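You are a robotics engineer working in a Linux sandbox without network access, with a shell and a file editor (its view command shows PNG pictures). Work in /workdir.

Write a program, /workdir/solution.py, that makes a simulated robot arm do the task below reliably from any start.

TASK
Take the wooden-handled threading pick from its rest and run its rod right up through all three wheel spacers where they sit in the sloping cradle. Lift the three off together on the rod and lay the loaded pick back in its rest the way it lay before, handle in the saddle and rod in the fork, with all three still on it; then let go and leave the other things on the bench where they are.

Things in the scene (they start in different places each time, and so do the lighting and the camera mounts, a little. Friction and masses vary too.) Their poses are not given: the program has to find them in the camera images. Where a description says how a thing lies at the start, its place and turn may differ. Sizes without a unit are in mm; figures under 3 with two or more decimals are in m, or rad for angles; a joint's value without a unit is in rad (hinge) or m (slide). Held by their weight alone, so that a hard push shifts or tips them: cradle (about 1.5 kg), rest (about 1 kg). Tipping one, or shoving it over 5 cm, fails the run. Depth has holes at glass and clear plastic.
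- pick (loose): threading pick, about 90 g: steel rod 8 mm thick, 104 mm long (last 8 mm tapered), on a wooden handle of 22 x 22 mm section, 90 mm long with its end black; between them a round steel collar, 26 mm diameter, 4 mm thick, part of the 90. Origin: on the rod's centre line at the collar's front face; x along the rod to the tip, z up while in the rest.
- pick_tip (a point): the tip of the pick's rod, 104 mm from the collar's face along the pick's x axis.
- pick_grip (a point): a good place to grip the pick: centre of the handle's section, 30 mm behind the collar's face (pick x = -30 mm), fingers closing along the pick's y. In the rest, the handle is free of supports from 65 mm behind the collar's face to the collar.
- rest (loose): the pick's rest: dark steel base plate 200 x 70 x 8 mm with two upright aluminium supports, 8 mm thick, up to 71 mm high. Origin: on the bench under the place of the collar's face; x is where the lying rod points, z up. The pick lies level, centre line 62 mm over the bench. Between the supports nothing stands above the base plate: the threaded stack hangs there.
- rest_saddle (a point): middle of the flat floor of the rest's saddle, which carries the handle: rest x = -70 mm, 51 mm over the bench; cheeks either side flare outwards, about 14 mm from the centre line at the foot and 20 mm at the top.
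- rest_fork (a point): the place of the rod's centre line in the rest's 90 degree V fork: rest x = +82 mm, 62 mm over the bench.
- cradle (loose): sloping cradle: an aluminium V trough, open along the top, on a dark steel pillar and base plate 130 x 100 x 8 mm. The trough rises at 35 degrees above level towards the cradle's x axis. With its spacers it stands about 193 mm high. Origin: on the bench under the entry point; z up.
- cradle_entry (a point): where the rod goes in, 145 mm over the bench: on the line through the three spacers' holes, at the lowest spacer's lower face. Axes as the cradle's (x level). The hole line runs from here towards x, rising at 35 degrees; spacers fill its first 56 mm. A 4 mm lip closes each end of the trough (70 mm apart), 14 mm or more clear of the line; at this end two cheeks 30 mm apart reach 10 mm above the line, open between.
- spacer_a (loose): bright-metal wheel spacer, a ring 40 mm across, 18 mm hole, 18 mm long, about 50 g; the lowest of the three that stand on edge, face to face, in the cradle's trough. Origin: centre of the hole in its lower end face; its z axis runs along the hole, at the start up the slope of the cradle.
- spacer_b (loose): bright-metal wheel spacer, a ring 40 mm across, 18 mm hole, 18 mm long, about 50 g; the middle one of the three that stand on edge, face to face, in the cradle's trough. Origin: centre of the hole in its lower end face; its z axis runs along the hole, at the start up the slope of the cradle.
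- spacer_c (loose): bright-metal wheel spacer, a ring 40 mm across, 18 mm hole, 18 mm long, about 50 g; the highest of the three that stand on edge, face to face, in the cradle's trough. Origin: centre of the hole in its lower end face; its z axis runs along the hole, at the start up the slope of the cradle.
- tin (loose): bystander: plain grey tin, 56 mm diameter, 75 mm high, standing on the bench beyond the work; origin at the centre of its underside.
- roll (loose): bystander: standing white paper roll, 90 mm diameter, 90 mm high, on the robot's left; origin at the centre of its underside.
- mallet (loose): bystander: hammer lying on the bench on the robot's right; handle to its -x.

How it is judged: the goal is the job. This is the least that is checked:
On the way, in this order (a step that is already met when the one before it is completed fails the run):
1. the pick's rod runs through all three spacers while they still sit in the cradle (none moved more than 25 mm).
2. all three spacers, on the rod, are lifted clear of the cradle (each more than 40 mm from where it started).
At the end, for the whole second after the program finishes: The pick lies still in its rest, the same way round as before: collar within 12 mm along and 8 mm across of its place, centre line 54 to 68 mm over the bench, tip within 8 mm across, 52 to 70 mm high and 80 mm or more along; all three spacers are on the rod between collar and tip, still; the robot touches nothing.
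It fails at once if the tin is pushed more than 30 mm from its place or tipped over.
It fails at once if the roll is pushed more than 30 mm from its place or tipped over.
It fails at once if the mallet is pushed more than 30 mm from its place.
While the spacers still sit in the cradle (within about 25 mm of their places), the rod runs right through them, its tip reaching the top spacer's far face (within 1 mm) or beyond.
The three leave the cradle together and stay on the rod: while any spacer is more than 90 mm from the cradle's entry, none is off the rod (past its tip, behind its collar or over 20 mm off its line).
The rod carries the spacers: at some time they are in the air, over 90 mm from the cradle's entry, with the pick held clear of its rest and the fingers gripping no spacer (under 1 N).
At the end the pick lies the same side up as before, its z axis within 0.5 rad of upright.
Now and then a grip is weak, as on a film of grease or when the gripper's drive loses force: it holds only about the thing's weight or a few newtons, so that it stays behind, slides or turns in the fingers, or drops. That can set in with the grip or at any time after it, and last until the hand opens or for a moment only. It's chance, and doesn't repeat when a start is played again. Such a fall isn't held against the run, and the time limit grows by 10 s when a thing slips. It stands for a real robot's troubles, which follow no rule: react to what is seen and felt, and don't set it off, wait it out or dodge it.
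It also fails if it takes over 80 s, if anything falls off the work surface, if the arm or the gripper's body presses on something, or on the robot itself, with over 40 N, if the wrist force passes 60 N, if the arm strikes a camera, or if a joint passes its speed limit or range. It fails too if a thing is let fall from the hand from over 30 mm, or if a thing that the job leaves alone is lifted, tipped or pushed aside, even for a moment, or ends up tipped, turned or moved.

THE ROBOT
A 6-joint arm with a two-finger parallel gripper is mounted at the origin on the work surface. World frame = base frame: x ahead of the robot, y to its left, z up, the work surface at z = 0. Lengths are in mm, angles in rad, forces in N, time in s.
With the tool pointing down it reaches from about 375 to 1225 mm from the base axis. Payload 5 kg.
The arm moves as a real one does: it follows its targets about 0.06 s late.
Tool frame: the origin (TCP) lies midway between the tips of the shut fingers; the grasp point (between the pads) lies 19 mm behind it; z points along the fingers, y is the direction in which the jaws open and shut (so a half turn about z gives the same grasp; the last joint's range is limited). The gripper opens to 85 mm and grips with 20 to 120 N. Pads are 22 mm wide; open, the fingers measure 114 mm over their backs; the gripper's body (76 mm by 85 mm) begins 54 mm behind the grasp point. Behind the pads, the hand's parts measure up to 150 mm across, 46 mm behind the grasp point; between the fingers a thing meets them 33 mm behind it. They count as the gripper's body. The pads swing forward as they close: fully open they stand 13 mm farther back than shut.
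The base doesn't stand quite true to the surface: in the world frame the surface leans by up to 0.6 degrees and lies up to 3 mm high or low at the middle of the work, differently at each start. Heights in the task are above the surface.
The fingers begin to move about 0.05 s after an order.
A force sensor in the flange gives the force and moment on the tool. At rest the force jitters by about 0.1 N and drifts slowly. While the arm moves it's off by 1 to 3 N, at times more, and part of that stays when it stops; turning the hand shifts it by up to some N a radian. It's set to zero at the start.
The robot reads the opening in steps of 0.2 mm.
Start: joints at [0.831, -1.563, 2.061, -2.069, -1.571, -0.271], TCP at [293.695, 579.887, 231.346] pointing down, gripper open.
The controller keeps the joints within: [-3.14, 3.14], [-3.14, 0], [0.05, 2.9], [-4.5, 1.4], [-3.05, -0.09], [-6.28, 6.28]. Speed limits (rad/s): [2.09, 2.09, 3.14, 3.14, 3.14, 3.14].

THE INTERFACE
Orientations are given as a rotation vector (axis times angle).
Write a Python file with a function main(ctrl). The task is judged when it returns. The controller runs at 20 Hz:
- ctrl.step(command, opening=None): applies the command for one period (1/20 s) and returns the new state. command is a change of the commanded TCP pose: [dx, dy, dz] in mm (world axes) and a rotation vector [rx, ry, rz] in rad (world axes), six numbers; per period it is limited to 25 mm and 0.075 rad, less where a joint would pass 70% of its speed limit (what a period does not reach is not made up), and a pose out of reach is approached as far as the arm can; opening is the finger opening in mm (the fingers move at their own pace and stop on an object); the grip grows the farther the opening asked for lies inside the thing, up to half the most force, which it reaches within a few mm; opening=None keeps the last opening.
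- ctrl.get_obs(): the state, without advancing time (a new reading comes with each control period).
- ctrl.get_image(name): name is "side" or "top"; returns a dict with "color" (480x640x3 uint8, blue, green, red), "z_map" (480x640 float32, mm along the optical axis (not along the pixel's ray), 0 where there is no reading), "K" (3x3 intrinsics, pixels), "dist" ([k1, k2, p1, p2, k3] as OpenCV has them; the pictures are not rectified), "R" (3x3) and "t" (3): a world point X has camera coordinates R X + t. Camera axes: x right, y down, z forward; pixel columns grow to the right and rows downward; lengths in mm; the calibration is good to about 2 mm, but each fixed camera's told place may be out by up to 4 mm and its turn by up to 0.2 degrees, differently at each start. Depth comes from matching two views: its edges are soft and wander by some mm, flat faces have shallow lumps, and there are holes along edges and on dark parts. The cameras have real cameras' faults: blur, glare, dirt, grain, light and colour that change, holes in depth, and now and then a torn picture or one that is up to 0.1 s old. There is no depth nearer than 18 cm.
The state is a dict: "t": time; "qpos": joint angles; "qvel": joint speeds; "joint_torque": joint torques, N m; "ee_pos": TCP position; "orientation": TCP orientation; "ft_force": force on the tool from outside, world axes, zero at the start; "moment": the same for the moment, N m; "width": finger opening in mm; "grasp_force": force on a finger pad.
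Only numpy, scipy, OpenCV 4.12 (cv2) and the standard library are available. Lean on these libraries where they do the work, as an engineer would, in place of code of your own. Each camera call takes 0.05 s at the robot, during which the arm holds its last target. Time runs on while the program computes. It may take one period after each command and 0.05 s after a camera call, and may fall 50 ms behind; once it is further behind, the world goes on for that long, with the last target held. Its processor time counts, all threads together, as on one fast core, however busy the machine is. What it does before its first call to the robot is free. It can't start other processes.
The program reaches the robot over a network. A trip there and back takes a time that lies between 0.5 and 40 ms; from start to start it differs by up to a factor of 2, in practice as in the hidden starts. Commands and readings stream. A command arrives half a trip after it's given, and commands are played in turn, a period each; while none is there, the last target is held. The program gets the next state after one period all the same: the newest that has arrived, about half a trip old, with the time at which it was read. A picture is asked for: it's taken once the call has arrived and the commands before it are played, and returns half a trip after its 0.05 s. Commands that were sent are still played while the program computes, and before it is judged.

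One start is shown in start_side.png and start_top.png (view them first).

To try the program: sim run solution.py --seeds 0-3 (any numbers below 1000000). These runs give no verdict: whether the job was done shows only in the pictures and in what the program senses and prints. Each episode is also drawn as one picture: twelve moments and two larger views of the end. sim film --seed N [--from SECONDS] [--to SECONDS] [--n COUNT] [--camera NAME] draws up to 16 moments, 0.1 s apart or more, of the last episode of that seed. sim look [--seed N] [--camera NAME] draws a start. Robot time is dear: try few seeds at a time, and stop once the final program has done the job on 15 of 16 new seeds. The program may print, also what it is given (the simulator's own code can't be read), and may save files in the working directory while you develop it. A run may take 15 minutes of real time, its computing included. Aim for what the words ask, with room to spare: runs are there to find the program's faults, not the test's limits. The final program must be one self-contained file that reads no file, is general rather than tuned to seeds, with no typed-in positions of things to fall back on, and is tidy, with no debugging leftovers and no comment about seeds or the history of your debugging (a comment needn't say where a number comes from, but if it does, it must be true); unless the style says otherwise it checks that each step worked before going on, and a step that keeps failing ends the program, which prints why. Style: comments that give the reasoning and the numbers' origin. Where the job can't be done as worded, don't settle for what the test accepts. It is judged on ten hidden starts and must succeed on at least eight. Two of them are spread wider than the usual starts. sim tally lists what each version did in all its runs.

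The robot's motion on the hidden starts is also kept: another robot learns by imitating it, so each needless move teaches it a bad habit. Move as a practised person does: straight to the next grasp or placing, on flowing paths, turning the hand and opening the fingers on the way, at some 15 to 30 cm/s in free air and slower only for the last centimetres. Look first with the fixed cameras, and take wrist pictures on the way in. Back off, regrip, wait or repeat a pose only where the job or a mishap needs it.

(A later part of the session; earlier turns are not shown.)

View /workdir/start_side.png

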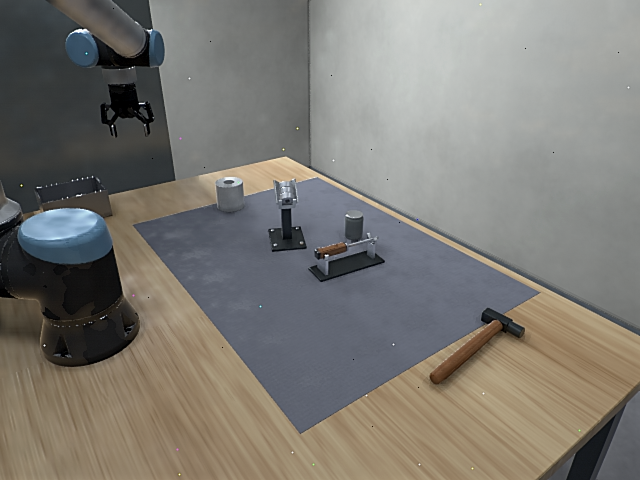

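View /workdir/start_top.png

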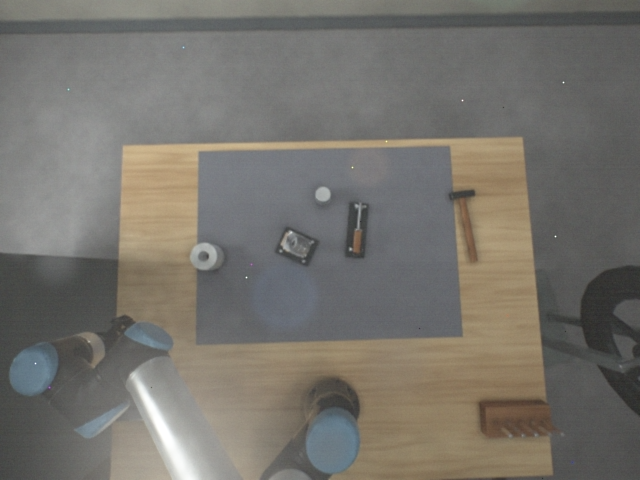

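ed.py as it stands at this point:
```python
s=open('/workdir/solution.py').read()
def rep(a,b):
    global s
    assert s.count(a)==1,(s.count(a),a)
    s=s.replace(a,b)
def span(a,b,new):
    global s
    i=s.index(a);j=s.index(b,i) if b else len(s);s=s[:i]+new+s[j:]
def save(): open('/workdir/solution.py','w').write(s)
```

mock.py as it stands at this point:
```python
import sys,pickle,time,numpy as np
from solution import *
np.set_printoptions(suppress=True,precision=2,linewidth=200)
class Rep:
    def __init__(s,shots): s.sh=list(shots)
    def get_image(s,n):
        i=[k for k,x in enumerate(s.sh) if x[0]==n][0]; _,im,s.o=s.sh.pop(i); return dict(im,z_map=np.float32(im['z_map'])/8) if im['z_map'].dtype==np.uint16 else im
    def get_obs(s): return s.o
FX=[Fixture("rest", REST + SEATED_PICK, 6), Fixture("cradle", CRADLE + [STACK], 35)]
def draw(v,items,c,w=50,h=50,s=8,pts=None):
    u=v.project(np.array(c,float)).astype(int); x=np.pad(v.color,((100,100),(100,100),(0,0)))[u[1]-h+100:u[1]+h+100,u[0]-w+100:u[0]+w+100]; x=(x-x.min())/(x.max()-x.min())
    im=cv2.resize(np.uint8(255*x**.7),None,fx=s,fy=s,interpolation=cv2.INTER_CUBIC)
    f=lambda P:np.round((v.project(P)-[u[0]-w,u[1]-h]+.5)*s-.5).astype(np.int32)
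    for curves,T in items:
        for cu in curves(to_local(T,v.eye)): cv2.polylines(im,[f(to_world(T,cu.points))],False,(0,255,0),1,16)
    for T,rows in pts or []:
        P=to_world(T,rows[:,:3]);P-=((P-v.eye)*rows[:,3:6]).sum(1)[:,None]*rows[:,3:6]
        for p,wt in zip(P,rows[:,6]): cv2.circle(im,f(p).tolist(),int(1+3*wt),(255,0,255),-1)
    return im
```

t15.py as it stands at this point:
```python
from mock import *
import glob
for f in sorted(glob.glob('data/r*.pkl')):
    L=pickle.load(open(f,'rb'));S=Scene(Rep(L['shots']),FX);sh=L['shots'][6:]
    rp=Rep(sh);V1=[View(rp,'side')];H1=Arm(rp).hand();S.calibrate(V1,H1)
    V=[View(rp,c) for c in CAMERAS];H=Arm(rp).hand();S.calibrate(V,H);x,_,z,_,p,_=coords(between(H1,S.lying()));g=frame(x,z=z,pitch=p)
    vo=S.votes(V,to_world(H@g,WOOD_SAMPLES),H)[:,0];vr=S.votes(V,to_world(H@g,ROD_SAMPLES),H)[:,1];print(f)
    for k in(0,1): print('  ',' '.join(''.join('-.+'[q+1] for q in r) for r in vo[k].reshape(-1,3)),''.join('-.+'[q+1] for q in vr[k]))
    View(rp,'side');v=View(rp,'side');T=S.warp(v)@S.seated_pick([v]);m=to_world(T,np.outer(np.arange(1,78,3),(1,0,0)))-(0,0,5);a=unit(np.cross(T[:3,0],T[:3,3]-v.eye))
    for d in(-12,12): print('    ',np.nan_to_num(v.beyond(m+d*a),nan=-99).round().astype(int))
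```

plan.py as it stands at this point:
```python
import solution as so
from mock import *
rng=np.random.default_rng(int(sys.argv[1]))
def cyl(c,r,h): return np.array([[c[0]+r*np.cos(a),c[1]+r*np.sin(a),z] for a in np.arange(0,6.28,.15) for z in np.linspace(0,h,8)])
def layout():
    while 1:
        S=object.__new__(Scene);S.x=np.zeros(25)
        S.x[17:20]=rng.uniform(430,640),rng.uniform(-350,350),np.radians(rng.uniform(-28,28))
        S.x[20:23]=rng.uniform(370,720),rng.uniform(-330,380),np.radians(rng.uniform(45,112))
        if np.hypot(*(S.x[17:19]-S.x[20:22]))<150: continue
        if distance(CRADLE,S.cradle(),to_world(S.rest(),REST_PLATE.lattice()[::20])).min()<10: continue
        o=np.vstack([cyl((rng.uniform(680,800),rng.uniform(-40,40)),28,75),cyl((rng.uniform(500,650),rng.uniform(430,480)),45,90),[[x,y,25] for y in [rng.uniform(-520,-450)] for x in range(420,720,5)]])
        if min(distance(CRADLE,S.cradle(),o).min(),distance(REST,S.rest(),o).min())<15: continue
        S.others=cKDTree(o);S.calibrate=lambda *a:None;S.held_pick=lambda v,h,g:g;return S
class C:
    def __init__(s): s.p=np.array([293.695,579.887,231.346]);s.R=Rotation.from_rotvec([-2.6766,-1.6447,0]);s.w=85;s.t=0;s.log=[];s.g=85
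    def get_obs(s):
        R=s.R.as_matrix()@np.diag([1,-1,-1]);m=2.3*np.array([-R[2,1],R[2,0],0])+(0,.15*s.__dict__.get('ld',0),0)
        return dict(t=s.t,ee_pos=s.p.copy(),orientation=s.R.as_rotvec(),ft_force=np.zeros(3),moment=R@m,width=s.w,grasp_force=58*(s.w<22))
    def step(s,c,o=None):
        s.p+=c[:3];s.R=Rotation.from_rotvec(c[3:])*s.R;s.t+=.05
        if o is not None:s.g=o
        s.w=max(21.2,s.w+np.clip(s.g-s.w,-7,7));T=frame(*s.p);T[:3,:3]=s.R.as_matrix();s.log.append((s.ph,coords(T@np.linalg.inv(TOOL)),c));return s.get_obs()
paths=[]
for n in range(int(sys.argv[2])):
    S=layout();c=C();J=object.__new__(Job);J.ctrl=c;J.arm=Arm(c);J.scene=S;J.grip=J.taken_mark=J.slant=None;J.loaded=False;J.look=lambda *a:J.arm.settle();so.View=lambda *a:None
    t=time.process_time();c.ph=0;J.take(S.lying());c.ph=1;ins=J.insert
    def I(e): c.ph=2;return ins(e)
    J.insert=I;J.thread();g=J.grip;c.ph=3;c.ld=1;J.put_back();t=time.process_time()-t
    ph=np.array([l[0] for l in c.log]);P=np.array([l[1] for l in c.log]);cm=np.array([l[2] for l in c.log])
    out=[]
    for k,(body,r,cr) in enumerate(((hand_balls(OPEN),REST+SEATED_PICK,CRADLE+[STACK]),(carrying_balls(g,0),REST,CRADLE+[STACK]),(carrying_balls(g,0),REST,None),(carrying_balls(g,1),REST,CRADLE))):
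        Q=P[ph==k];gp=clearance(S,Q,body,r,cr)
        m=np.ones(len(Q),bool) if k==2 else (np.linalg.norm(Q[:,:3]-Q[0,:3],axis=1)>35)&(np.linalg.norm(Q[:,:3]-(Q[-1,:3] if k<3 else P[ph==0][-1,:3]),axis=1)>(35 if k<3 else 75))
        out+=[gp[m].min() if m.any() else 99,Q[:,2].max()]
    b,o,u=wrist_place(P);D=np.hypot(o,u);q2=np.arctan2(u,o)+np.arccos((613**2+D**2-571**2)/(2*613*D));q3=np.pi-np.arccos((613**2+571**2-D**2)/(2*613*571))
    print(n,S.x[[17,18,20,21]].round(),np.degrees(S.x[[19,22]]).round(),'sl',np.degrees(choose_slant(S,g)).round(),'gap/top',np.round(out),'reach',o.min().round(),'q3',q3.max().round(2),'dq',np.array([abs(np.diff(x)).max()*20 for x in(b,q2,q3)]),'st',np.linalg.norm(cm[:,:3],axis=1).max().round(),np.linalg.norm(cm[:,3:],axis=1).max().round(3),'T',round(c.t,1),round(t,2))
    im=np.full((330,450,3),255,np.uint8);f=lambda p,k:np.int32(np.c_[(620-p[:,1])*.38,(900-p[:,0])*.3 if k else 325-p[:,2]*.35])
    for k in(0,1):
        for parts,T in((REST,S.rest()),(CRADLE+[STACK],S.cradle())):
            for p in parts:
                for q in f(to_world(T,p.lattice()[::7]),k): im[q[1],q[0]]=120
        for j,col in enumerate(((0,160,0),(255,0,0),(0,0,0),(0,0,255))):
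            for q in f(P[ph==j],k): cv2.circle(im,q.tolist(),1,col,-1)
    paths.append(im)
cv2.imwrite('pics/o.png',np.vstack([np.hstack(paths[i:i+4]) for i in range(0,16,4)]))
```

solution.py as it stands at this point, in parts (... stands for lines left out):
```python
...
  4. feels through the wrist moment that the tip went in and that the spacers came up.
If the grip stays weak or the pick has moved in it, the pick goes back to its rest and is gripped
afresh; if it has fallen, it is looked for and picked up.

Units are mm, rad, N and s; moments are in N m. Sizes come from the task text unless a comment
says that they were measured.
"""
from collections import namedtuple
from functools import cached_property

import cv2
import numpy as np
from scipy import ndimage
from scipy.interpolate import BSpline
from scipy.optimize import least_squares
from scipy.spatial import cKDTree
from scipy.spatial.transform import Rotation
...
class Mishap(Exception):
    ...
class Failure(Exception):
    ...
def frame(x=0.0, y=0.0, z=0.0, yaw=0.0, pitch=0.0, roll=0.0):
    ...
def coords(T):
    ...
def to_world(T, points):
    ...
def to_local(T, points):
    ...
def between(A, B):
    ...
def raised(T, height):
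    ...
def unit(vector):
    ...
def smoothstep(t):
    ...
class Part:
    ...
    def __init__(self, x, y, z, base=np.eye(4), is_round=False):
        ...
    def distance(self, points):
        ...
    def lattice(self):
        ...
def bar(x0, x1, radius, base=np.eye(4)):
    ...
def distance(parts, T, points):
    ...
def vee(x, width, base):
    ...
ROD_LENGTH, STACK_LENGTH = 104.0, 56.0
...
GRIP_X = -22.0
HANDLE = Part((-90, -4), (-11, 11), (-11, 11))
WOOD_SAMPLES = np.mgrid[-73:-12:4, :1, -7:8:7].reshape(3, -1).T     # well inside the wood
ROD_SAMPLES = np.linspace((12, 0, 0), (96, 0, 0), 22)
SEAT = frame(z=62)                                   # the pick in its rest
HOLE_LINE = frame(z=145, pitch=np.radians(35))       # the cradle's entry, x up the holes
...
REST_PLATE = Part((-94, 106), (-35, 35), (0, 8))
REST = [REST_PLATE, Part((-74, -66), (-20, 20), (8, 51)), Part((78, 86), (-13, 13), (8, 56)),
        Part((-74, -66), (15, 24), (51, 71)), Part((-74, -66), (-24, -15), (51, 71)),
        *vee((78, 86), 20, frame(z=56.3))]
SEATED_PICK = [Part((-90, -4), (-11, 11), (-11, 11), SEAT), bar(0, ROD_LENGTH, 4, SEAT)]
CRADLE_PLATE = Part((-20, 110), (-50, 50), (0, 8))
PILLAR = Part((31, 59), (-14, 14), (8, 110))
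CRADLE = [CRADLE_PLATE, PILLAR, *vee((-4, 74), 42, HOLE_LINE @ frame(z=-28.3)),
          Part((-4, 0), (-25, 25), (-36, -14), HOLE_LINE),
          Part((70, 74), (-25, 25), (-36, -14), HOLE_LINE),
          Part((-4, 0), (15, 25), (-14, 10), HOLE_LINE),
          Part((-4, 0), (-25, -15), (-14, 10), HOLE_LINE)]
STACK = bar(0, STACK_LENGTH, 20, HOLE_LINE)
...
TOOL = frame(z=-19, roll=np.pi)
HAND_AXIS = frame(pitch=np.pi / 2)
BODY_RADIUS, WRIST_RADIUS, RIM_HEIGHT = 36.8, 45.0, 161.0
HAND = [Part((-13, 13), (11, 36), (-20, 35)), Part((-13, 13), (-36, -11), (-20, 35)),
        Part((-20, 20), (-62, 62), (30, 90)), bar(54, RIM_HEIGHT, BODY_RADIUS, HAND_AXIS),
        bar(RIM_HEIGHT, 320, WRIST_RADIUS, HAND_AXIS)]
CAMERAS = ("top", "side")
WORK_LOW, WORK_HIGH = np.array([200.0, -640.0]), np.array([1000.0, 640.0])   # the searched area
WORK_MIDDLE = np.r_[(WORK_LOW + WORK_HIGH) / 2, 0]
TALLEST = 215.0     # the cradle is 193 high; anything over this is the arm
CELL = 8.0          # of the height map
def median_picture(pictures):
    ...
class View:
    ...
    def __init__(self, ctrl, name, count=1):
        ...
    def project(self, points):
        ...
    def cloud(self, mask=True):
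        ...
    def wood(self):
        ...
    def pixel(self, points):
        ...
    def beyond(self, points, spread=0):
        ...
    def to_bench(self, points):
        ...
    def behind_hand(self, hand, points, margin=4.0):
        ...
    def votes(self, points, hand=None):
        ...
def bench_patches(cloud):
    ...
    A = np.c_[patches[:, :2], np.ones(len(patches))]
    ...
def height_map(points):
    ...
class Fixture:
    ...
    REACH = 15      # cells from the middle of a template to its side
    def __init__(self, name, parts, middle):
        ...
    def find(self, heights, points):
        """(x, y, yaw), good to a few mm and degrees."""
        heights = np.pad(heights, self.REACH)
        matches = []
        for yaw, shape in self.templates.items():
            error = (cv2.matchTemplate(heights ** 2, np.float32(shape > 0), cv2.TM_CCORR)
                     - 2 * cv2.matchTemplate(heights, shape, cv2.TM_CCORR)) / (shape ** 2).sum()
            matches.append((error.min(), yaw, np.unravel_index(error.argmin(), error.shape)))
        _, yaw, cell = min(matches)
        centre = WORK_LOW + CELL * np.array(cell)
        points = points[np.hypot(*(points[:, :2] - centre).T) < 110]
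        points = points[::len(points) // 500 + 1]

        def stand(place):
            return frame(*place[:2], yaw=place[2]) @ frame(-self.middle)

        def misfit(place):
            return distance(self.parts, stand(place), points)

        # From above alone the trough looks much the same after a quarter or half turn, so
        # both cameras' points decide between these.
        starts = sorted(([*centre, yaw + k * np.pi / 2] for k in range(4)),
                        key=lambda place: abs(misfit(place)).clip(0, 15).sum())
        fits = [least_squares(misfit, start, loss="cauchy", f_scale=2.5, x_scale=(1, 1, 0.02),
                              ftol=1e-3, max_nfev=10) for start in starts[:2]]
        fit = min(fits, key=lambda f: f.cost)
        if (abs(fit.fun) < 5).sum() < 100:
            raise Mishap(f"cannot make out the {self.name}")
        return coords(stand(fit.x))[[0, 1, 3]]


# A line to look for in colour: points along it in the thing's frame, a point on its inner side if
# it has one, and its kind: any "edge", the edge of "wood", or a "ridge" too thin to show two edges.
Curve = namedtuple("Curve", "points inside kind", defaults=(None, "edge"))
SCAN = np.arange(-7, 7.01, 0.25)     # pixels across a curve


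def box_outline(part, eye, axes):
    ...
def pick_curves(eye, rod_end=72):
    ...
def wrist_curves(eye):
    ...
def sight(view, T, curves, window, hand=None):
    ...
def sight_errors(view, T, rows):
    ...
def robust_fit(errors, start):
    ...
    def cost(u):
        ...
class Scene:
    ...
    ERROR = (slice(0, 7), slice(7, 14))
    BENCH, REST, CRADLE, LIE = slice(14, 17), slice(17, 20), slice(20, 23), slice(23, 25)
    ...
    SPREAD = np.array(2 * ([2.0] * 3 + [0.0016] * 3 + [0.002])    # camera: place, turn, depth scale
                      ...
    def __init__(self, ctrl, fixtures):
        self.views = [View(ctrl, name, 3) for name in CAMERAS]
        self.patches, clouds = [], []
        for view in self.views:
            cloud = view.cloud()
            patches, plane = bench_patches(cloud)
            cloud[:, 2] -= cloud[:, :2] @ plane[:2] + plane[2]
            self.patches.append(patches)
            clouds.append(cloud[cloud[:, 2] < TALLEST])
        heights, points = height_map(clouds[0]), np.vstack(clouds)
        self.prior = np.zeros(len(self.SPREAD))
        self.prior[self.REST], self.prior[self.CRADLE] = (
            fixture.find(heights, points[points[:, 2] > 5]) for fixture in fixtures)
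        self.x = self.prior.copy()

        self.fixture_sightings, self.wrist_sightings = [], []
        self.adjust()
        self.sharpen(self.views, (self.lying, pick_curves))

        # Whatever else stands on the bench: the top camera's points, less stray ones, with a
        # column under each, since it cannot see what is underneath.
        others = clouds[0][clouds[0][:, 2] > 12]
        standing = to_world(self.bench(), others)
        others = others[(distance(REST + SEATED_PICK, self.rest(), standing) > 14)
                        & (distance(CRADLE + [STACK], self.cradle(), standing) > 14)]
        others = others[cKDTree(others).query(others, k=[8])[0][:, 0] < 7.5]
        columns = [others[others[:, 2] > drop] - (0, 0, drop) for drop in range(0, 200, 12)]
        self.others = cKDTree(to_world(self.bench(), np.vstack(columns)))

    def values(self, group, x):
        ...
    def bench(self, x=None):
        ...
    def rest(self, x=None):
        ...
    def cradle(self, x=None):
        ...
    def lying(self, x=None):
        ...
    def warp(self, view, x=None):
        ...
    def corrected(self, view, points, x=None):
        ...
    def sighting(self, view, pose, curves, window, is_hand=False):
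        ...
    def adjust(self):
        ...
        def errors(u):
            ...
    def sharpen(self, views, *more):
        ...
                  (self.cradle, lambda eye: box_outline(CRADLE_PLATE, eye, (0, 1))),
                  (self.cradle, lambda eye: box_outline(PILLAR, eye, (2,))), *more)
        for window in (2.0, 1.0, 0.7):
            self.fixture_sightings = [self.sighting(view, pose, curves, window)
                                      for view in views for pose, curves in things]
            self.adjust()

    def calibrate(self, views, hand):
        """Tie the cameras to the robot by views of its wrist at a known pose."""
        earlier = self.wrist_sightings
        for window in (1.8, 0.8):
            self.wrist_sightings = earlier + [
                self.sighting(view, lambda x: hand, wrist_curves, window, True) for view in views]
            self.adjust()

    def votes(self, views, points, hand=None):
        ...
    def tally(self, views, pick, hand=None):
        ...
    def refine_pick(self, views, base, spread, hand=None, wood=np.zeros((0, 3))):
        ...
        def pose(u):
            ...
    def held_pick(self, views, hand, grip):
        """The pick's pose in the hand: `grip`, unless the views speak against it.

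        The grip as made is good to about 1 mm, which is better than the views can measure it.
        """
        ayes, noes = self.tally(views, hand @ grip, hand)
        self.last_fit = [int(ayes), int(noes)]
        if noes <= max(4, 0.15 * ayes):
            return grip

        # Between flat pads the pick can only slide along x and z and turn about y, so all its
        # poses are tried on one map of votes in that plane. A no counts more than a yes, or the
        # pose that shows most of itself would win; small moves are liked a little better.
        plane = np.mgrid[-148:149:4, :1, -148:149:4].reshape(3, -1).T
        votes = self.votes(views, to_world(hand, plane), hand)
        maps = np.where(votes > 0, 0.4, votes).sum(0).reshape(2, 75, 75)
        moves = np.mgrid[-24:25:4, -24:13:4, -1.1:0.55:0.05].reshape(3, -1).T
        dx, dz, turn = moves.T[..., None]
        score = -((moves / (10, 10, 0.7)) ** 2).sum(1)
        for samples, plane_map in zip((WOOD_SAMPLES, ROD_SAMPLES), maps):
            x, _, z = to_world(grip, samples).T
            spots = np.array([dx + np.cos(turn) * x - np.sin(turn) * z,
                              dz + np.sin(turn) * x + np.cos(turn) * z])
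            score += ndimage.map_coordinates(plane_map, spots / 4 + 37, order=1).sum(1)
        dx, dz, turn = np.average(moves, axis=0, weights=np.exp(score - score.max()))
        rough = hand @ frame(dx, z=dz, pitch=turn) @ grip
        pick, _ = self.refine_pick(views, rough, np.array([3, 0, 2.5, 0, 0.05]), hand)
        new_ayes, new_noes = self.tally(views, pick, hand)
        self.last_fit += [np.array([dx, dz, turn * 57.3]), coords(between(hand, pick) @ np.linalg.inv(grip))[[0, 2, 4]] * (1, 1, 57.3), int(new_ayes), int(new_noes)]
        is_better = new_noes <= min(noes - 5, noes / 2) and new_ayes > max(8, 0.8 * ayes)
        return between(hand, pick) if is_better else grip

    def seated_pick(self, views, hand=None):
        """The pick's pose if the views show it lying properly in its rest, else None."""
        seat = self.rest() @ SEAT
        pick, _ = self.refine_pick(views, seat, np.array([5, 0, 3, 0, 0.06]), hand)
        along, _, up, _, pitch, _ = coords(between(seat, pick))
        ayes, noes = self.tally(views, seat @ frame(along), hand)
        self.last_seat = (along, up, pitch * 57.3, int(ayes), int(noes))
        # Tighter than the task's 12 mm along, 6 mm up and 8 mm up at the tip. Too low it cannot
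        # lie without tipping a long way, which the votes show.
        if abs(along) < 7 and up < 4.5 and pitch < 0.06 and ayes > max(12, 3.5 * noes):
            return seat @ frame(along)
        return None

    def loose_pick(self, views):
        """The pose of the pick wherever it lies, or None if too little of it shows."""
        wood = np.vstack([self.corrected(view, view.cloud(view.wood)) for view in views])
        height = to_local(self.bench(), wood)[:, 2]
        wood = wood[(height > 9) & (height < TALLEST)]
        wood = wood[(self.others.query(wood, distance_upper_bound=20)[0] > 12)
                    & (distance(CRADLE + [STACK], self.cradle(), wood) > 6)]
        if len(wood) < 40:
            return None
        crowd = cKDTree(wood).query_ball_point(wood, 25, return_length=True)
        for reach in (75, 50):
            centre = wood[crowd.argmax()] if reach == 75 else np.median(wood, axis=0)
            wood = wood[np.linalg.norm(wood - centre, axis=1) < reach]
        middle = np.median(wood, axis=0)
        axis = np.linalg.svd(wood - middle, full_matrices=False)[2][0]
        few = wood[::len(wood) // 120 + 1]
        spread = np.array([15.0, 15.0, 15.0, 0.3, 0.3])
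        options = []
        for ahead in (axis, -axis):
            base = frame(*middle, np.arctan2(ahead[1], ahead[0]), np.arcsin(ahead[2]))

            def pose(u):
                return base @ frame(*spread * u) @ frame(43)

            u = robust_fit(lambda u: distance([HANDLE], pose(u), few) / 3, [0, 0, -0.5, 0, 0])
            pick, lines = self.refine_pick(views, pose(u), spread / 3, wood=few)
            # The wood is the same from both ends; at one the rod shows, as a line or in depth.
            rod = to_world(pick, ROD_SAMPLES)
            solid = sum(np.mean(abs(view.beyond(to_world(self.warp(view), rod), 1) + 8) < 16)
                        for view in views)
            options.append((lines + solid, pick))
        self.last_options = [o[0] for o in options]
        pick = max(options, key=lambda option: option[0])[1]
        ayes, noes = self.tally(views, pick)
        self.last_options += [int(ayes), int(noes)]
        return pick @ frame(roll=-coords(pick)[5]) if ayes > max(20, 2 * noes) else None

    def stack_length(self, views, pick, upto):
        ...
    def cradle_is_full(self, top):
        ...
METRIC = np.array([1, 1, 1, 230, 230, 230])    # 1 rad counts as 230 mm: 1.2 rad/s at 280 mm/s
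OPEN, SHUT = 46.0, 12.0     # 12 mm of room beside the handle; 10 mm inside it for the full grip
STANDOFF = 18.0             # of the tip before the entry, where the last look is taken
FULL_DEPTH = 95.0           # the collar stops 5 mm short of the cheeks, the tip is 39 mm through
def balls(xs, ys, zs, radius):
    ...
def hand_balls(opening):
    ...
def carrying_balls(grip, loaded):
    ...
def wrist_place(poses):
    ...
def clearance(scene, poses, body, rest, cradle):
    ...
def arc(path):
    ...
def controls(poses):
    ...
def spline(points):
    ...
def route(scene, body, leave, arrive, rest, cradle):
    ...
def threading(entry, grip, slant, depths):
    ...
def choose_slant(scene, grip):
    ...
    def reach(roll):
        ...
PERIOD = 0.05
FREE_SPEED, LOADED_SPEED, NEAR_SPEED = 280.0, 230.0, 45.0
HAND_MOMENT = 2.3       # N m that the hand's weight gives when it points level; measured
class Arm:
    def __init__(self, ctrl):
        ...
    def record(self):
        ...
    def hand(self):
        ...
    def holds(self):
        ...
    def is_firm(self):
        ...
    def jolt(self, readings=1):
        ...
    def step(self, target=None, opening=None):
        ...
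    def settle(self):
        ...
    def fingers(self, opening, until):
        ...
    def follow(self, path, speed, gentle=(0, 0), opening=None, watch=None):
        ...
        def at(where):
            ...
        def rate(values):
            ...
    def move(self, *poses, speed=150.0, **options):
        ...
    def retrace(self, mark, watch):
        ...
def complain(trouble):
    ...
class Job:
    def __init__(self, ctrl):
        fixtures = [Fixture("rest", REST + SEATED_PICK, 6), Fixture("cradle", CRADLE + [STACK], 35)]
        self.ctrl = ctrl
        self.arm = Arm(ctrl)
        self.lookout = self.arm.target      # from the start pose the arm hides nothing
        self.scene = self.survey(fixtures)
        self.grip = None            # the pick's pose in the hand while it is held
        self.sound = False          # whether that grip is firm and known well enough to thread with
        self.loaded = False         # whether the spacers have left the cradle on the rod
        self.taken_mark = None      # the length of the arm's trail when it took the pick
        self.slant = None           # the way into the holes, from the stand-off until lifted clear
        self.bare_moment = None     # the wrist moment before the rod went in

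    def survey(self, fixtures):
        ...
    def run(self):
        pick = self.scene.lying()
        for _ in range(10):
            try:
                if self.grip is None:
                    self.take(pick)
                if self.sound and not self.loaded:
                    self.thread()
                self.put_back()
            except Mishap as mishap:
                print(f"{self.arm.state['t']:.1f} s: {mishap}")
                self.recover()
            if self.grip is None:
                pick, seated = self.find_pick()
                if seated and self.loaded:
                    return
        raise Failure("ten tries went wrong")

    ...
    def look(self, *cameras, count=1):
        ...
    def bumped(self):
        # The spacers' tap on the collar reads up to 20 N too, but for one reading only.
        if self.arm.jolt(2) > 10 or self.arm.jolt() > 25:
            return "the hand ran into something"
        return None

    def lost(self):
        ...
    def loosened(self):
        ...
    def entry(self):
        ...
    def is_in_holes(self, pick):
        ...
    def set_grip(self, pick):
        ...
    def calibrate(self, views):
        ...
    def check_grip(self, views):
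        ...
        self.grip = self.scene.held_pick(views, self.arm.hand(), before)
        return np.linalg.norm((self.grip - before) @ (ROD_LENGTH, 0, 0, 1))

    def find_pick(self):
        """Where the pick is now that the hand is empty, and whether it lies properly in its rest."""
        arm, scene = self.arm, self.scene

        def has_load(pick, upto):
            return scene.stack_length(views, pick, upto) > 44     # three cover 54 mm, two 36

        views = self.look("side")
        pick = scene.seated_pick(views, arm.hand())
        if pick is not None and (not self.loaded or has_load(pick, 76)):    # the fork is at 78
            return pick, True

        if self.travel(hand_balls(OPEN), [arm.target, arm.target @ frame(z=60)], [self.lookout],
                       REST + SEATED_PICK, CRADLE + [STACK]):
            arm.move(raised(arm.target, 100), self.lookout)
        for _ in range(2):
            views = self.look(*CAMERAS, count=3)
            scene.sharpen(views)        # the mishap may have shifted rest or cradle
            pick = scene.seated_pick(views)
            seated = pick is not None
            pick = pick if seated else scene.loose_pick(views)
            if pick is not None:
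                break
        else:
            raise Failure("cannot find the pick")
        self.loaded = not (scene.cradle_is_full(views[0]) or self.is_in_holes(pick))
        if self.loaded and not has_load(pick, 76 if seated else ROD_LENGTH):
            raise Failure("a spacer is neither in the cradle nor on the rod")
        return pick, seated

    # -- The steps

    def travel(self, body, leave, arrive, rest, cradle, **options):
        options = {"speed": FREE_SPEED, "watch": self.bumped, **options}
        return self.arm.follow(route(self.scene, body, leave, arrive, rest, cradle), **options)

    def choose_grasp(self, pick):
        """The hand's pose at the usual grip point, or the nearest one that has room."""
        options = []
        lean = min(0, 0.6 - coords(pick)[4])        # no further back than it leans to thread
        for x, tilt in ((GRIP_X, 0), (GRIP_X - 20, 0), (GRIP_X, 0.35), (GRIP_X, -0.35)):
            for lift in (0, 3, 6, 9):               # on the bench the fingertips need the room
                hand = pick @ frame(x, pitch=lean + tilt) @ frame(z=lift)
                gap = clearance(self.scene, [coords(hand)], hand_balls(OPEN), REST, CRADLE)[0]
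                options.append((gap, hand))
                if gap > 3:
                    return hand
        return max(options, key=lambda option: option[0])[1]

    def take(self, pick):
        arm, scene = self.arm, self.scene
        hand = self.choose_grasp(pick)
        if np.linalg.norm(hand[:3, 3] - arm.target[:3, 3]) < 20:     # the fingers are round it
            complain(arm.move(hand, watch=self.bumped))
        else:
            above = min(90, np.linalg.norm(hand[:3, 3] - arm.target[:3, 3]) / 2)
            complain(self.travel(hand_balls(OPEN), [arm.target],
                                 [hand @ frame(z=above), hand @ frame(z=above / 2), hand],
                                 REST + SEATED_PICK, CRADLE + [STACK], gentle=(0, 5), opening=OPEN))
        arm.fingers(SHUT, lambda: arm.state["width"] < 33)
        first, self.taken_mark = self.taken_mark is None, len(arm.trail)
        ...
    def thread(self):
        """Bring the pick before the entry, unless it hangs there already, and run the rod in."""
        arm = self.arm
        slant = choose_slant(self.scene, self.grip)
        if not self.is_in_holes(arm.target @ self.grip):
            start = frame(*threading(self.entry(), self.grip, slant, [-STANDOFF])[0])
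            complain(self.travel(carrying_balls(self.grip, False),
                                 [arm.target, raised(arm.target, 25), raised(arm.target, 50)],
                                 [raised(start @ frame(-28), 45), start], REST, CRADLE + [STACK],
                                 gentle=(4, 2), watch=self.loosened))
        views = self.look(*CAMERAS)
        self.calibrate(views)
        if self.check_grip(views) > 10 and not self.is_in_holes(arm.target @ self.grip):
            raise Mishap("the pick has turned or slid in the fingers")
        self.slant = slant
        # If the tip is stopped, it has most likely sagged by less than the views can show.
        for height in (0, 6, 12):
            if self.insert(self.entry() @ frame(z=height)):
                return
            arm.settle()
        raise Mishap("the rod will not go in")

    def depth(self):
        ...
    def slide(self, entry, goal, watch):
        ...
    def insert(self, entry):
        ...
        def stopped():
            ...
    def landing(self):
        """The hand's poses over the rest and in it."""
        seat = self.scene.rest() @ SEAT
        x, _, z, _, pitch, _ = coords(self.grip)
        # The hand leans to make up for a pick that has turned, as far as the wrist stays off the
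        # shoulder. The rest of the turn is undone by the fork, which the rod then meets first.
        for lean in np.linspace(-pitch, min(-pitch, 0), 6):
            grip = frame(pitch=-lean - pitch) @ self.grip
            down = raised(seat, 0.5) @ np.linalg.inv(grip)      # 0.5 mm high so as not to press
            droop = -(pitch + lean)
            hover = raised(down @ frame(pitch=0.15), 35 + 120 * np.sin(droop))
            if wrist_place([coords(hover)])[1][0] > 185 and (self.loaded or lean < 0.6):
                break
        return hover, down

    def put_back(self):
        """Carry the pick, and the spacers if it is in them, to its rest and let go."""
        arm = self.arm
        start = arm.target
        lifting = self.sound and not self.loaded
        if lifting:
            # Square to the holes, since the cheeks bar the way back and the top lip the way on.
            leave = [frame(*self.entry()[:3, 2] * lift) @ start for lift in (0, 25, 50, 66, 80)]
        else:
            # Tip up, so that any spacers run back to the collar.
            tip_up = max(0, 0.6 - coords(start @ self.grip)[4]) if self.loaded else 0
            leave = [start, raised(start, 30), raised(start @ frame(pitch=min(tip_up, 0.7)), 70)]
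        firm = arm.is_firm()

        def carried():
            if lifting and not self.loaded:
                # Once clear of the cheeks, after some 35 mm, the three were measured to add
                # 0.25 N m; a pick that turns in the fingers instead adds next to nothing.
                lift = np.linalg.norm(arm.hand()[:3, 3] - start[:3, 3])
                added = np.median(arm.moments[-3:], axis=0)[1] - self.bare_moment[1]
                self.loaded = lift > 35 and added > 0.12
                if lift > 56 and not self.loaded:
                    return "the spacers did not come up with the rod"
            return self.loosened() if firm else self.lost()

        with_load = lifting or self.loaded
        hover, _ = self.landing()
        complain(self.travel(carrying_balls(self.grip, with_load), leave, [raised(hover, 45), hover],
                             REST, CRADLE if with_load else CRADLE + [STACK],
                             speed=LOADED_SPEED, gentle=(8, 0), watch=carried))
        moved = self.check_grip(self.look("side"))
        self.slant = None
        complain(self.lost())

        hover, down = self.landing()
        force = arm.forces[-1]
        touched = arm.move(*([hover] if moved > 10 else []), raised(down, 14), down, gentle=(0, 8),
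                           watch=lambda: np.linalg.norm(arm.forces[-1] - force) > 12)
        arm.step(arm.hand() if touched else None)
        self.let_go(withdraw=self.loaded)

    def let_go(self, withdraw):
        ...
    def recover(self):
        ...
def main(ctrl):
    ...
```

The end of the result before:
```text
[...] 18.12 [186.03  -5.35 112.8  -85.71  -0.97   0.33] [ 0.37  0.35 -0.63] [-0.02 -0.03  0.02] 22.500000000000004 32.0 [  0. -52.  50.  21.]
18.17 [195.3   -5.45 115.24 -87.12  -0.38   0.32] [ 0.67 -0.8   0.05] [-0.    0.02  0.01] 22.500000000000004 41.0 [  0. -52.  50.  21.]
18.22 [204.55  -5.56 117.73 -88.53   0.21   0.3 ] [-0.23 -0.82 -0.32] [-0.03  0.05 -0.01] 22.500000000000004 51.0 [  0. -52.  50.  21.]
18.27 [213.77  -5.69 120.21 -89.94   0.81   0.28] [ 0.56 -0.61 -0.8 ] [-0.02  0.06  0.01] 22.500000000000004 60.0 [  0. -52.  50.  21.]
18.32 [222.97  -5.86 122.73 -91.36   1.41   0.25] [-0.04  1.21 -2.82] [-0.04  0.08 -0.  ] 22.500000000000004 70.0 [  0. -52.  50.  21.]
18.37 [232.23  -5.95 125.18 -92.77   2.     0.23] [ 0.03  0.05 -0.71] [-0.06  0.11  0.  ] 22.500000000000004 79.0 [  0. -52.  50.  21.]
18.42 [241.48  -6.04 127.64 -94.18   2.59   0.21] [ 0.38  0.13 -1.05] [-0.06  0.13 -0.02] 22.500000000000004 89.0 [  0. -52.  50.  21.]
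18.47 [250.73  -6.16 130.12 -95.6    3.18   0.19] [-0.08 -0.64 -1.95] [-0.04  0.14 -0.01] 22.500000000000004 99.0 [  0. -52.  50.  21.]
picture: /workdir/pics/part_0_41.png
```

```bash
cd /workdir && cp solution.py old/sol_v8.py && cat > e1.py <<'E'
from ed import *
# --- debugging leftovers out (wrap.py recomputes what it needs)
rep("        self.last_fit = [int(ayes), int(noes)]\n","")
span("        self.last_fit +=","        is_better","")
span("        self.last_seat =","        # Tighter than","")
rep("        self.last_options = [o[0] for o in options]\n","")
rep("        self.last_options += [int(ayes), int(noes)]\n","")

# --- fixtures can be refitted from where they stood
span("        centre = WORK_LOW + CELL * np.array(cell)","# A line to look for",'''        return self.fit(points, WORK_LOW + CELL * np.array(cell), yaw + np.arange(4) * np.pi / 2)

    def refind(self, points, place):
        """(x, y, yaw) of the thing that stood at `place` and may have been nudged."""
        centre = to_world(frame(*place[:2], yaw=place[2]), (self.middle, 0, 0))[:2]
        return self.fit(points, centre, place[2] + np.array([-0.15, 0.15]))

    def fit(self, points, centre, yaws):
        points = points[np.hypot(*(points[:, :2] - centre).T) < 110]
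        points = points[::len(points) // 500 + 1]

        def stand(place):
            return frame(*place[:2], yaw=place[2]) @ frame(-self.middle)

        def misfit(place):
            return distance(self.parts, stand(place), points)

        if len(points) > 100:
            starts = sorted(([*centre, yaw] for yaw in yaws),
                            key=lambda place: abs(misfit(place)).clip(0, 15).sum())
            fits = [least_squares(misfit, start, loss="cauchy", f_scale=2.5, x_scale=(1, 1, 0.02),
                                  ftol=1e-3, max_nfev=10) for start in starts[:2]]
            fit = min(fits, key=lambda f: f.cost)
            if (abs(fit.fun) < 5).sum() > 100:
                return coords(stand(fit.x))[[0, 1, 3]]
        raise Mishap(f"cannot make out the {self.name}")


''')
rep('''        _, yaw, cell = min(matches)
''','''        _, yaw, cell = min(matches)
        # From above alone the trough looks much the same after a quarter or half turn, so
        # both cameras' points decide between these.
''')
rep('''        self.views = [View(ctrl, name, 3) for name in CAMERAS]
''','''        self.fixtures = list(zip((self.REST, self.CRADLE), fixtures))
        self.views = [View(ctrl, name, 3) for name in CAMERAS]
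''')
rep('''        self.prior[self.REST], self.prior[self.CRADLE] = (
            fixture.find(heights, points[points[:, 2] > 5]) for fixture in fixtures)
''','''        for group, fixture in self.fixtures:
            self.prior[group] = fixture.find(heights, points[points[:, 2] > 5])
''')
rep('''    def calibrate(self, views, hand):
''','''    def follow_nudges(self, views):
        """Find rest and cradle again after a mishap that may have shifted them."""
        points = to_local(self.bench(), np.vstack([self.corrected(v, v.cloud()) for v in views]))
        points = points[(points[:, 2] > 5) & (points[:, 2] < TALLEST)]
        for group, fixture in self.fixtures:
            with suppress(Mishap):      # if it cannot be made out, its old place is the best guess
                place = fixture.refind(points, self.x[group])
                shift = between(frame(*self.x[group][:2], yaw=self.x[group][2]),
                                frame(*place[:2], yaw=place[2]))
                if np.linalg.norm(coords(shift) * (1, 1, 0, 60, 0, 0)) > 4:     # else edges find it
                    self.x[group] = self.prior[group] = place
        self.sharpen(views)

    def calibrate(self, views, hand):
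''')
rep("from collections import namedtuple\n","from collections import Counter, namedtuple\nfrom contextlib import suppress\n")
rep('''            scene.sharpen(views)        # the mishap may have shifted rest or cradle
''','''            scene.follow_nudges(views)
            self.nudged = False
''')
rep('''        self.bare_moment = None     # the wrist moment before the rod went in
''','''        self.bare_moment = None     # the wrist moment before the rod went in
        self.nudged = False         # whether rest or cradle may no longer stand where they were seen
''')
rep('''        views = self.look("side")
        pick = scene.seated_pick(views, arm.hand())
        if pick is not None and (not self.loaded or has_load(pick, 76)):    # the fork is at 78
            return pick, True

''','''        views = self.look("side")
        pick = scene.seated_pick(views, arm.hand())
        if pick is not None and (has_load(pick, 76) if self.loaded else not self.nudged):
            return pick, True

''')
rep('''        def has_load(pick, upto):
''','''        def has_load(pick, upto):       # in the rest only up to the fork, which begins at 78
''')
rep('''        if self.arm.jolt(2) > 10 or self.arm.jolt() > 25:
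''','''        if self.arm.jolt(2) > 10 or self.arm.jolt() > 25:
            self.nudged = True
''')
rep('''        raise Mishap("the rod will not go in")''','''        self.nudged = True
        raise Mishap("the rod will not go in")''')
span("    def choose_grasp","    def take",'''    def choose_grasp(self, pick):
        """The usual grasp, or for a pick that has fallen somewhere tight the nearest with room.

        The hand comes down its own axis, so that line has to be clear as well. Gripping higher
        keeps the fingertips off the bench; the pads still cover half the handle when 16 mm up.
        """
        lean = min(0, 0.6 - coords(pick)[4])        # no further back than it leans to thread
        options = []
        for roll, tilt, back, lift in product((0, 0.2, -0.2), (0, 0.35, -0.35), (0, 22, 44),
                                              (0, 6, 11, 16)):
            hand = pick @ frame(GRIP_X - back, roll=roll) @ frame(pitch=lean + tilt) @ frame(z=lift)
            way_in = [coords(hand @ frame(z=height)) for height in range(0, 120, 15)]
            gaps = clearance(self.scene, way_in, hand_balls(OPEN), REST, CRADLE)
            options.append((min(gaps[0] - 2, gaps[1:].min() - 5), hand))
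            if options[-1][0] > 0:
                return hand
        self.nudged = True
        return max(options, key=lambda option: option[0])[1]

''')
rep("from functools import cached_property\n","from functools import cached_property\nfrom itertools import product\n")
rep("leave = [start, raised(start, 30), raised(start @ frame(pitch=min(tip_up, 0.7)), 70)]","leave = [start, start @ frame(z=30), start @ frame(z=70, pitch=min(tip_up, 0.7))]")
rep('''        pick = self.scene.lying()
        for _ in range(10):''','''        pick, mishaps = self.scene.lying(), Counter()
        for _ in range(10):''')
rep('''                self.recover()
''','''                self.recover()
                mishaps[str(mishap)] += 1
                if mishaps[str(mishap)] == 4:
                    raise Failure(f"four times {mishap}") from mishap
''')
rep("        x, _, z, _, pitch, _ = coords(self.grip)\n","        pitch = coords(self.grip)[4]\n")
save()
E
python e1.py; export OPENBLAS_NUM_THREADS=1
cat > t21.py <<'E'
from mock import *
import glob,copy
rng=np.random.default_rng(0)
for f in sorted(glob.glob('data/r*.pkl')):
    L=pickle.load(open(f,'rb'));rp=Rep(L['shots']);S=Scene(rp,FX);x0=S.x.copy();p0=S.prior.copy();E=[]
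    for k in range(5):
        S.x=x0.copy();S.prior=p0.copy()
        if k: S.x[17:23]+=rng.uniform(-1,1,6)*[20,20,.2,20,20,.25]*(k/4)
        t=time.process_time();S.follow_nudges(S.views);t=time.process_time()-t;E.append(abs(S.x-x0)[17:23]*[1,1,57,1,1,57])
    print(f,np.max(E,0),round(t,2))
    if '4860' in f:
        J=object.__new__(Job);J.scene=S
        for y in(-4,-40,30):
          for x in (122,105,135,160):
            J.nudged=False
            pick=S.cradle()@frame(x,y,16,np.radians(-75.7),-.05)@frame(22);t=time.process_time();h=J.choose_grasp(pick);print(x,y,coords(between(pick,h)),J.nudged,round(time.process_time()-t,2))
E
python t21.py; sed -i 's/J.loaded=False;/J.loaded=J.nudged=False;/' plan.py; python plan.py 1 40
```

```text
data/r13797.pkl [0.6  0.61 0.05 0.07 0.78 0.55] 0.59
data/r15644.pkl [0.79 0.99 0.05 0.96 0.17 0.1 ] 0.57
data/r17920.pkl [0.43 0.23 0.16 0.07 0.45 0.17] 0.56
data/r20424.pkl [0.54 0.12 0.03 0.16 0.33 0.02] 0.48
data/r21199.pkl [0.47 0.93 0.85 0.69 0.37 0.18] 0.51
data/r36175.pkl [0.55 0.53 0.32 0.23 0.01 0.05] 0.58
data/r4860.pkl [0.23 0.48 0.17 0.34 0.4  0.14] 0.53
122 -4 [-71.49   0.    15.03  -0.     0.35   0.  ] False 0.04
105 -4 [-71.49   0.    15.03  -0.     0.35   0.  ] False 0.04
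135 -4 [-71.49   0.    15.03  -0.     0.35   0.  ] False 0.04
160 -4 [-22.  -0.   6.  -0.  -0.   0.] False 0.0
122 -40 [-16.51  -0.    15.03   0.    -0.35   0.  ] False 0.05
105 -40 [-16.51   0.    15.03   0.    -0.35   0.  ] False 0.05
135 -40 [-22.  -0.  16.  -0.  -0.   0.] False 0.01
160 -40 [-22.  -0.   6.  -0.  -0.   0.] False 0.0
122 30 [-27.49  -0.    15.03  -0.     0.35   0.  ] False 0.03
105 30 [-49.49   0.    15.03  -0.     0.35   0.  ] False 0.03
135 30 [-27.49  -0.    15.03  -0.     0.35   0.  ] False 0.03
160 30 [-22.  -0.   6.  -0.  -0.   0.] False 0.0
data/r5171.pkl [0.01 0.19 0.06 0.22 0.05 0.01] 0.47
data/r7871.pkl [3.77 0.8  0.82 1.11 0.63 0.05] 0.52
0 [ 636.  323.  559. -133.] [13. 56.] sl [0. 4. 0.] gap/top [ 18. 250.   8. 221.  28. 128.  12. 239.] reach 315.0 q3 2.42 dq [0.73 0.57 0.28] st 14.0 0.026 T 13.2 0.18
1 [559. 292. 555.  -4.] [-26.  49.] sl [0. 4. 0.] gap/top [ 17. 250.  14. 197.  28. 128.  13. 216.] reach 232.0 q3 2.62 dq [0.84 0.66 0.31] st 13.0 0.041 T 12.6 0.2
2 [537.   8. 422. 252.] [14. 91.] sl [0. 4. 0.] gap/top [ 17. 251.  18. 126.  28. 128.   4. 190.] reach 244.0 q3 2.61 dq [0.56 0.49 0.27] st 14.0 0.056 T 11.8 0.18
3 [ 610.  253.  535. -135.] [21. 45.] sl [0. 4. 0.] gap/top [ 18. 250.  13. 197.  28. 128.  12. 216.] reach 273.0 q3 2.53 dq [0.81 0.61 0.29] st 13.0 0.024 T 12.4 0.19
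4 [564. 214. 423.  12.] [ 26. 105.] sl [0. 4. 0.] gap/top [ 18. 250.  17. 197.  28. 128.   4. 216.] reach 297.0 q3 2.44 dq [0.64 0.5  0.31] st 13.0 0.042 T 12.1 0.19
5 [ 605. -306.  428.  -64.] [18. 66.] sl [0. 4. 0.] gap/top [ 17. 251.  16. 110.  28. 128.   4. 190.] reach 273.0 q3 2.56 dq [0.62 0.46 0.47] st 14.0 0.041 T 12.7 0.18
6 [ 518. -276.  503.  185.] [ 7. 89.] sl [0. 4. 0.] gap/top [ 17. 250.  15. 110.  28. 128.  13. 190.] reach 261.0 q3 2.5 dq [0.67 0.43 0.35] st 13.0 0.045 T 13.7 0.17
7 [484. 184. 415. -63.] [11. 73.] sl [0. 4. 0.] gap/top [ 18. 250.  11. 245.  28. 128.   4. 263.] reach 191.0 q3 2.55 dq [0.92 0.66 0.3 ] st 13.0 0.035 T 12.4 0.21
8 [ 496. -131.  710.  220.] [ 4. 98.] sl [0. 4. 0.] gap/top [ 18. 250.   9. 110.  13. 128.  12. 190.] reach 270.0 q3 2.55 dq [0.65 0.49 0.46] st 13.0 0.046 T 13.4 0.17
9 [472. 342. 496. 125.] [14. 71.] sl [0. 4. 0.] gap/top [ 17. 250.  16. 221.  28. 128.  12. 239.] reach 228.0 q3 2.62 dq [0.88 0.68 0.25] st 13.0 0.035 T 11.5 0.19
10 [494. 349. 667. 100.] [-13.  99.] sl [0. 4. 0.] gap/top [ 18. 250.  14. 221.  15. 128.   4. 239.] reach 365.0 q3 2.36 dq [0.48 0.49 0.35] st 13.0 0.043 T 13.3 0.22
11 [ 550. -239.  424.   32.] [25. 55.] sl [ 0.  4. 10.] gap/top [ 18. 251.  16. 110.  28. 128.  12. 190.] reach 222.0 q3 2.67 dq [0.65 0.5  0.41] st 14.0 0.037 T 12.2 0.16
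12 [ 451.  169.  582. -306.] [ 8. 74.] sl [0. 4. 0.] gap/top [ 17. 250.   8. 221.  28. 128.  13. 239.] reach 238.0 q3 2.61 dq [0.67 0.54 0.39] st 14.0 0.027 T 13.7 0.23
13 [ 501. -257.  489.  291.] [-6. 73.] sl [0. 4. 0.] gap/top [ 18. 250.  15. 110.  28. 128.  13. 190.] reach 230.0 q3 2.66 dq [0.67 0.57 0.35] st 13.0 0.039 T 14.1 0.19
14 [ 595.  291.  613. -214.] [10. 47.] sl [0. 4. 0.] gap/top [ 17. 250.  10. 173.  28. 128.   4. 216.] reach 326.0 q3 2.45 dq [0.69 0.52 0.26] st 13.0 0.028 T 13.1 0.21
15 [ 589. -304.  467.   61.] [-19.  82.] sl [0. 4. 0.] gap/top [ 18. 251.  16. 110.  28. 128.  13. 190.] reach 299.0 q3 2.51 dq [0.6  0.47 0.36] st 14.0 0.052 T 14.0 0.2
16 [ 606. -311.  566.  110.] [-6. 62.] sl [0. 4. 0.] gap/top [ 18. 250.  15. 110.  28. 128.  13. 190.] reach 301.0 q3 2.58 dq [0.6  0.47 0.4 ] st 13.0 0.042 T 13.5 0.18
17 [ 441. -202.  714. -328.] [-20.  70.] sl [0. 4. 0.] gap/top [ 18. 250.  16. 150.  16. 128.  13. 190.] reach 222.0 q3 2.61 dq [0.7  0.52 0.59] st 13.0 0.043 T 13.6 0.17
18 [ 487.   53.  464. -129.] [ 17. 100.] sl [0. 4. 0.] gap/top [ 17. 250.  13. 268.  28. 128.  13. 263.] reach 258.0 q3 2.6 dq [0.59 0.53 0.33] st 13.0 0.045 T 13.0 0.25
19 [ 562. -212.  543.   41.] [-14.  77.] sl [0. 4. 0.] gap/top [ 17. 250.   9. 173.  28. 128.  12. 190.] reach 299.0 q3 2.46 dq [0.59 0.46 0.32] st 13.0 0.058 T 13.0 0.18
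20 [ 535. -324.  388.  258.] [19. 99.] sl [0. 4. 0.] gap/top [ 18. 250.  15. 110.  28. 128.  13. 190.] reach 254.0 q3 2.59 dq [0.68 0.49 0.34] st 14.0 0.037 T 14.6 0.21
21 [ 520. -264.  612.  261.] [26. 69.] sl [0. 4. 0.] gap/top [ 17. 250.  15. 110.  28. 128.   4. 190.] reach 264.0 q3 2.49 dq [0.67 0.46 0.35] st 14.0 0.028 T 13.5 0.16
22 [ 487. -149.  707.  129.] [25. 64.] sl [0. 4. 0.] gap/top [ 18. 250.  18. 150.  28. 128.  13. 190.] reach 261.0 q3 2.53 dq [0.68 0.52 0.36] st 14.0 0.039 T 12.0 0.14
23 [ 504.  332.  585. -303.] [-18.  51.] sl [0. 4. 0.] gap/top [ 18. 250.   8. 173.  28. 128.   4. 216.] reach 262.0 q3 2.54 dq [0.73 0.54 0.37] st 13.0 0.043 T 14.4 0.22
24 [452. -74. 565.  77.] [-20.  54.] sl [0. 4. 0.] gap/top [ 18. 250.  11. 110.  20. 128.  13. 190.] reach 225.0 q3 2.67 dq [0.63 0.53 0.34] st 12.0 0.06 T 11.8 0.12
25 [ 476. -233.  425.  208.] [23. 66.] sl [ 0.  4. 10.] gap/top [ 17. 250.  15. 110.  28. 128.  13. 190.] reach 203.0 q3 2.71 dq [0.71 0.51 0.37] st 14.0 0.035 T 12.9 0.14
26 [562. 212. 687. 312.] [22. 52.] sl [ 0. 24.  0.] gap/top [ 18. 250.  18. 152.   4. 128.  11. 190.] reach 390.0 q3 2.41 dq [0.47 0.47 0.24] st 13.0 0.054 T 10.6 0.14
27 [542. -96. 443.  69.] [21. 97.] sl [-8.  1.  0.] gap/top [ 17. 271.  13. 119.  12. 128.   4. 190.] reach 303.0 q3 2.49 dq [0.61 0.5  0.29] st 14.0 0.059 T 12.0 0.16
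28 [484. 172. 401. -67.] [-8. 67.] sl [0. 4. 0.] gap/top [ 18. 250.  12. 245.  28. 128.  13. 239.] reach 158.0 q3 2.58 dq [0.99 0.72 0.29] st 13.0 0.039 T 12.7 0.22
29 [ 499.  311.  717. -300.] [ 26. 100.] sl [0. 4. 0.] gap/top [ 17. 250.  11. 268.  23. 128.  13. 263.] reach 346.0 q3 2.43 dq [0.54 0.47 0.43] st 14.0 0.024 T 14.8 0.22
30 [ 551.  202.  449. -263.] [  0. 106.] sl [0. 4. 0.] gap/top [ 18. 250.   9. 245.  28. 128.   4. 263.] reach 288.0 q3 2.43 dq [0.61 0.49 0.35] st 13.0 0.036 T 14.4 0.22
31 [449. 234. 415.  43.] [ 1. 81.] sl [0. 4. 0.] gap/top [ 18. 250.  12. 245.  28. 128.  13. 263.] reach 172.0 q3 2.58 dq [0.9  0.68 0.3 ] st 13.0 0.043 T 12.4 0.19
32 [536. 301. 624.  14.] [-15.  98.] sl [0. 4. 0.] gap/top [ 17. 250.  11. 245.  28. 128.   4. 239.] reach 351.0 q3 2.37 dq [0.51 0.49 0.33] st 13.0 0.043 T 13.6 0.22
33 [ 437.  189.  449. -215.] [25. 68.] sl [0. 4. 0.] gap/top [ 18. 250.   9. 221.  28. 128.   4. 239.] reach 193.0 q3 2.62 dq [0.89 0.64 0.35] st 14.0 0.024 T 12.7 0.16
34 [611. 295. 576.  27.] [24. 48.] sl [0. 4. 0.] gap/top [ 18. 250.  12. 197.  28. 128.  13. 216.] reach 264.0 q3 2.63 dq [0.84 0.61 0.37] st 14.0 0.024 T 11.4 0.14
35 [ 475.  182.  440. -127.] [-19.  86.] sl [0. 4. 0.] gap/top [ 18. 250.  11. 245.  28. 128.   4. 263.] reach 200.0 q3 2.54 dq [0.74 0.59 0.3 ] st 13.0 0.042 T 13.7 0.23
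36 [ 552.  220.  544. -260.] [-16.  79.] sl [0. 4. 0.] gap/top [ 18. 250.   9. 268.  28. 128.  12. 263.] reach 297.0 q3 2.41 dq [0.62 0.51 0.31] st 13.0 0.035 T 14.6 0.24
37 [ 508. -268.  650.  303.] [  1. 111.] sl [0. 4. 0.] gap/top [ 17. 250.  15. 110.  28. 128.   4. 190.] reach 256.0 q3 2.49 dq [0.67 0.44 0.38] st 13.0 0.042 T 15.1 0.19
38 [592. 144. 421. 282.] [20. 74.] sl [ 0.  4. 10.] gap/top [ 18. 251.  16. 110.  28. 128.  11. 190.] reach 234.0 q3 2.66 dq [0.48 0.5  0.47] st 14.0 0.05 T 11.1 0.15
39 [ 496.  154.  383. -298.] [-26. 103.] sl [0. 8. 0.] gap/top [ 18. 250.  17. 254.  15. 128.   4. 263.] reach 213.0 q3 2.52 dq [0.63 0.52 0.36] st 13.0 0.039 T 15.3 0.26
```

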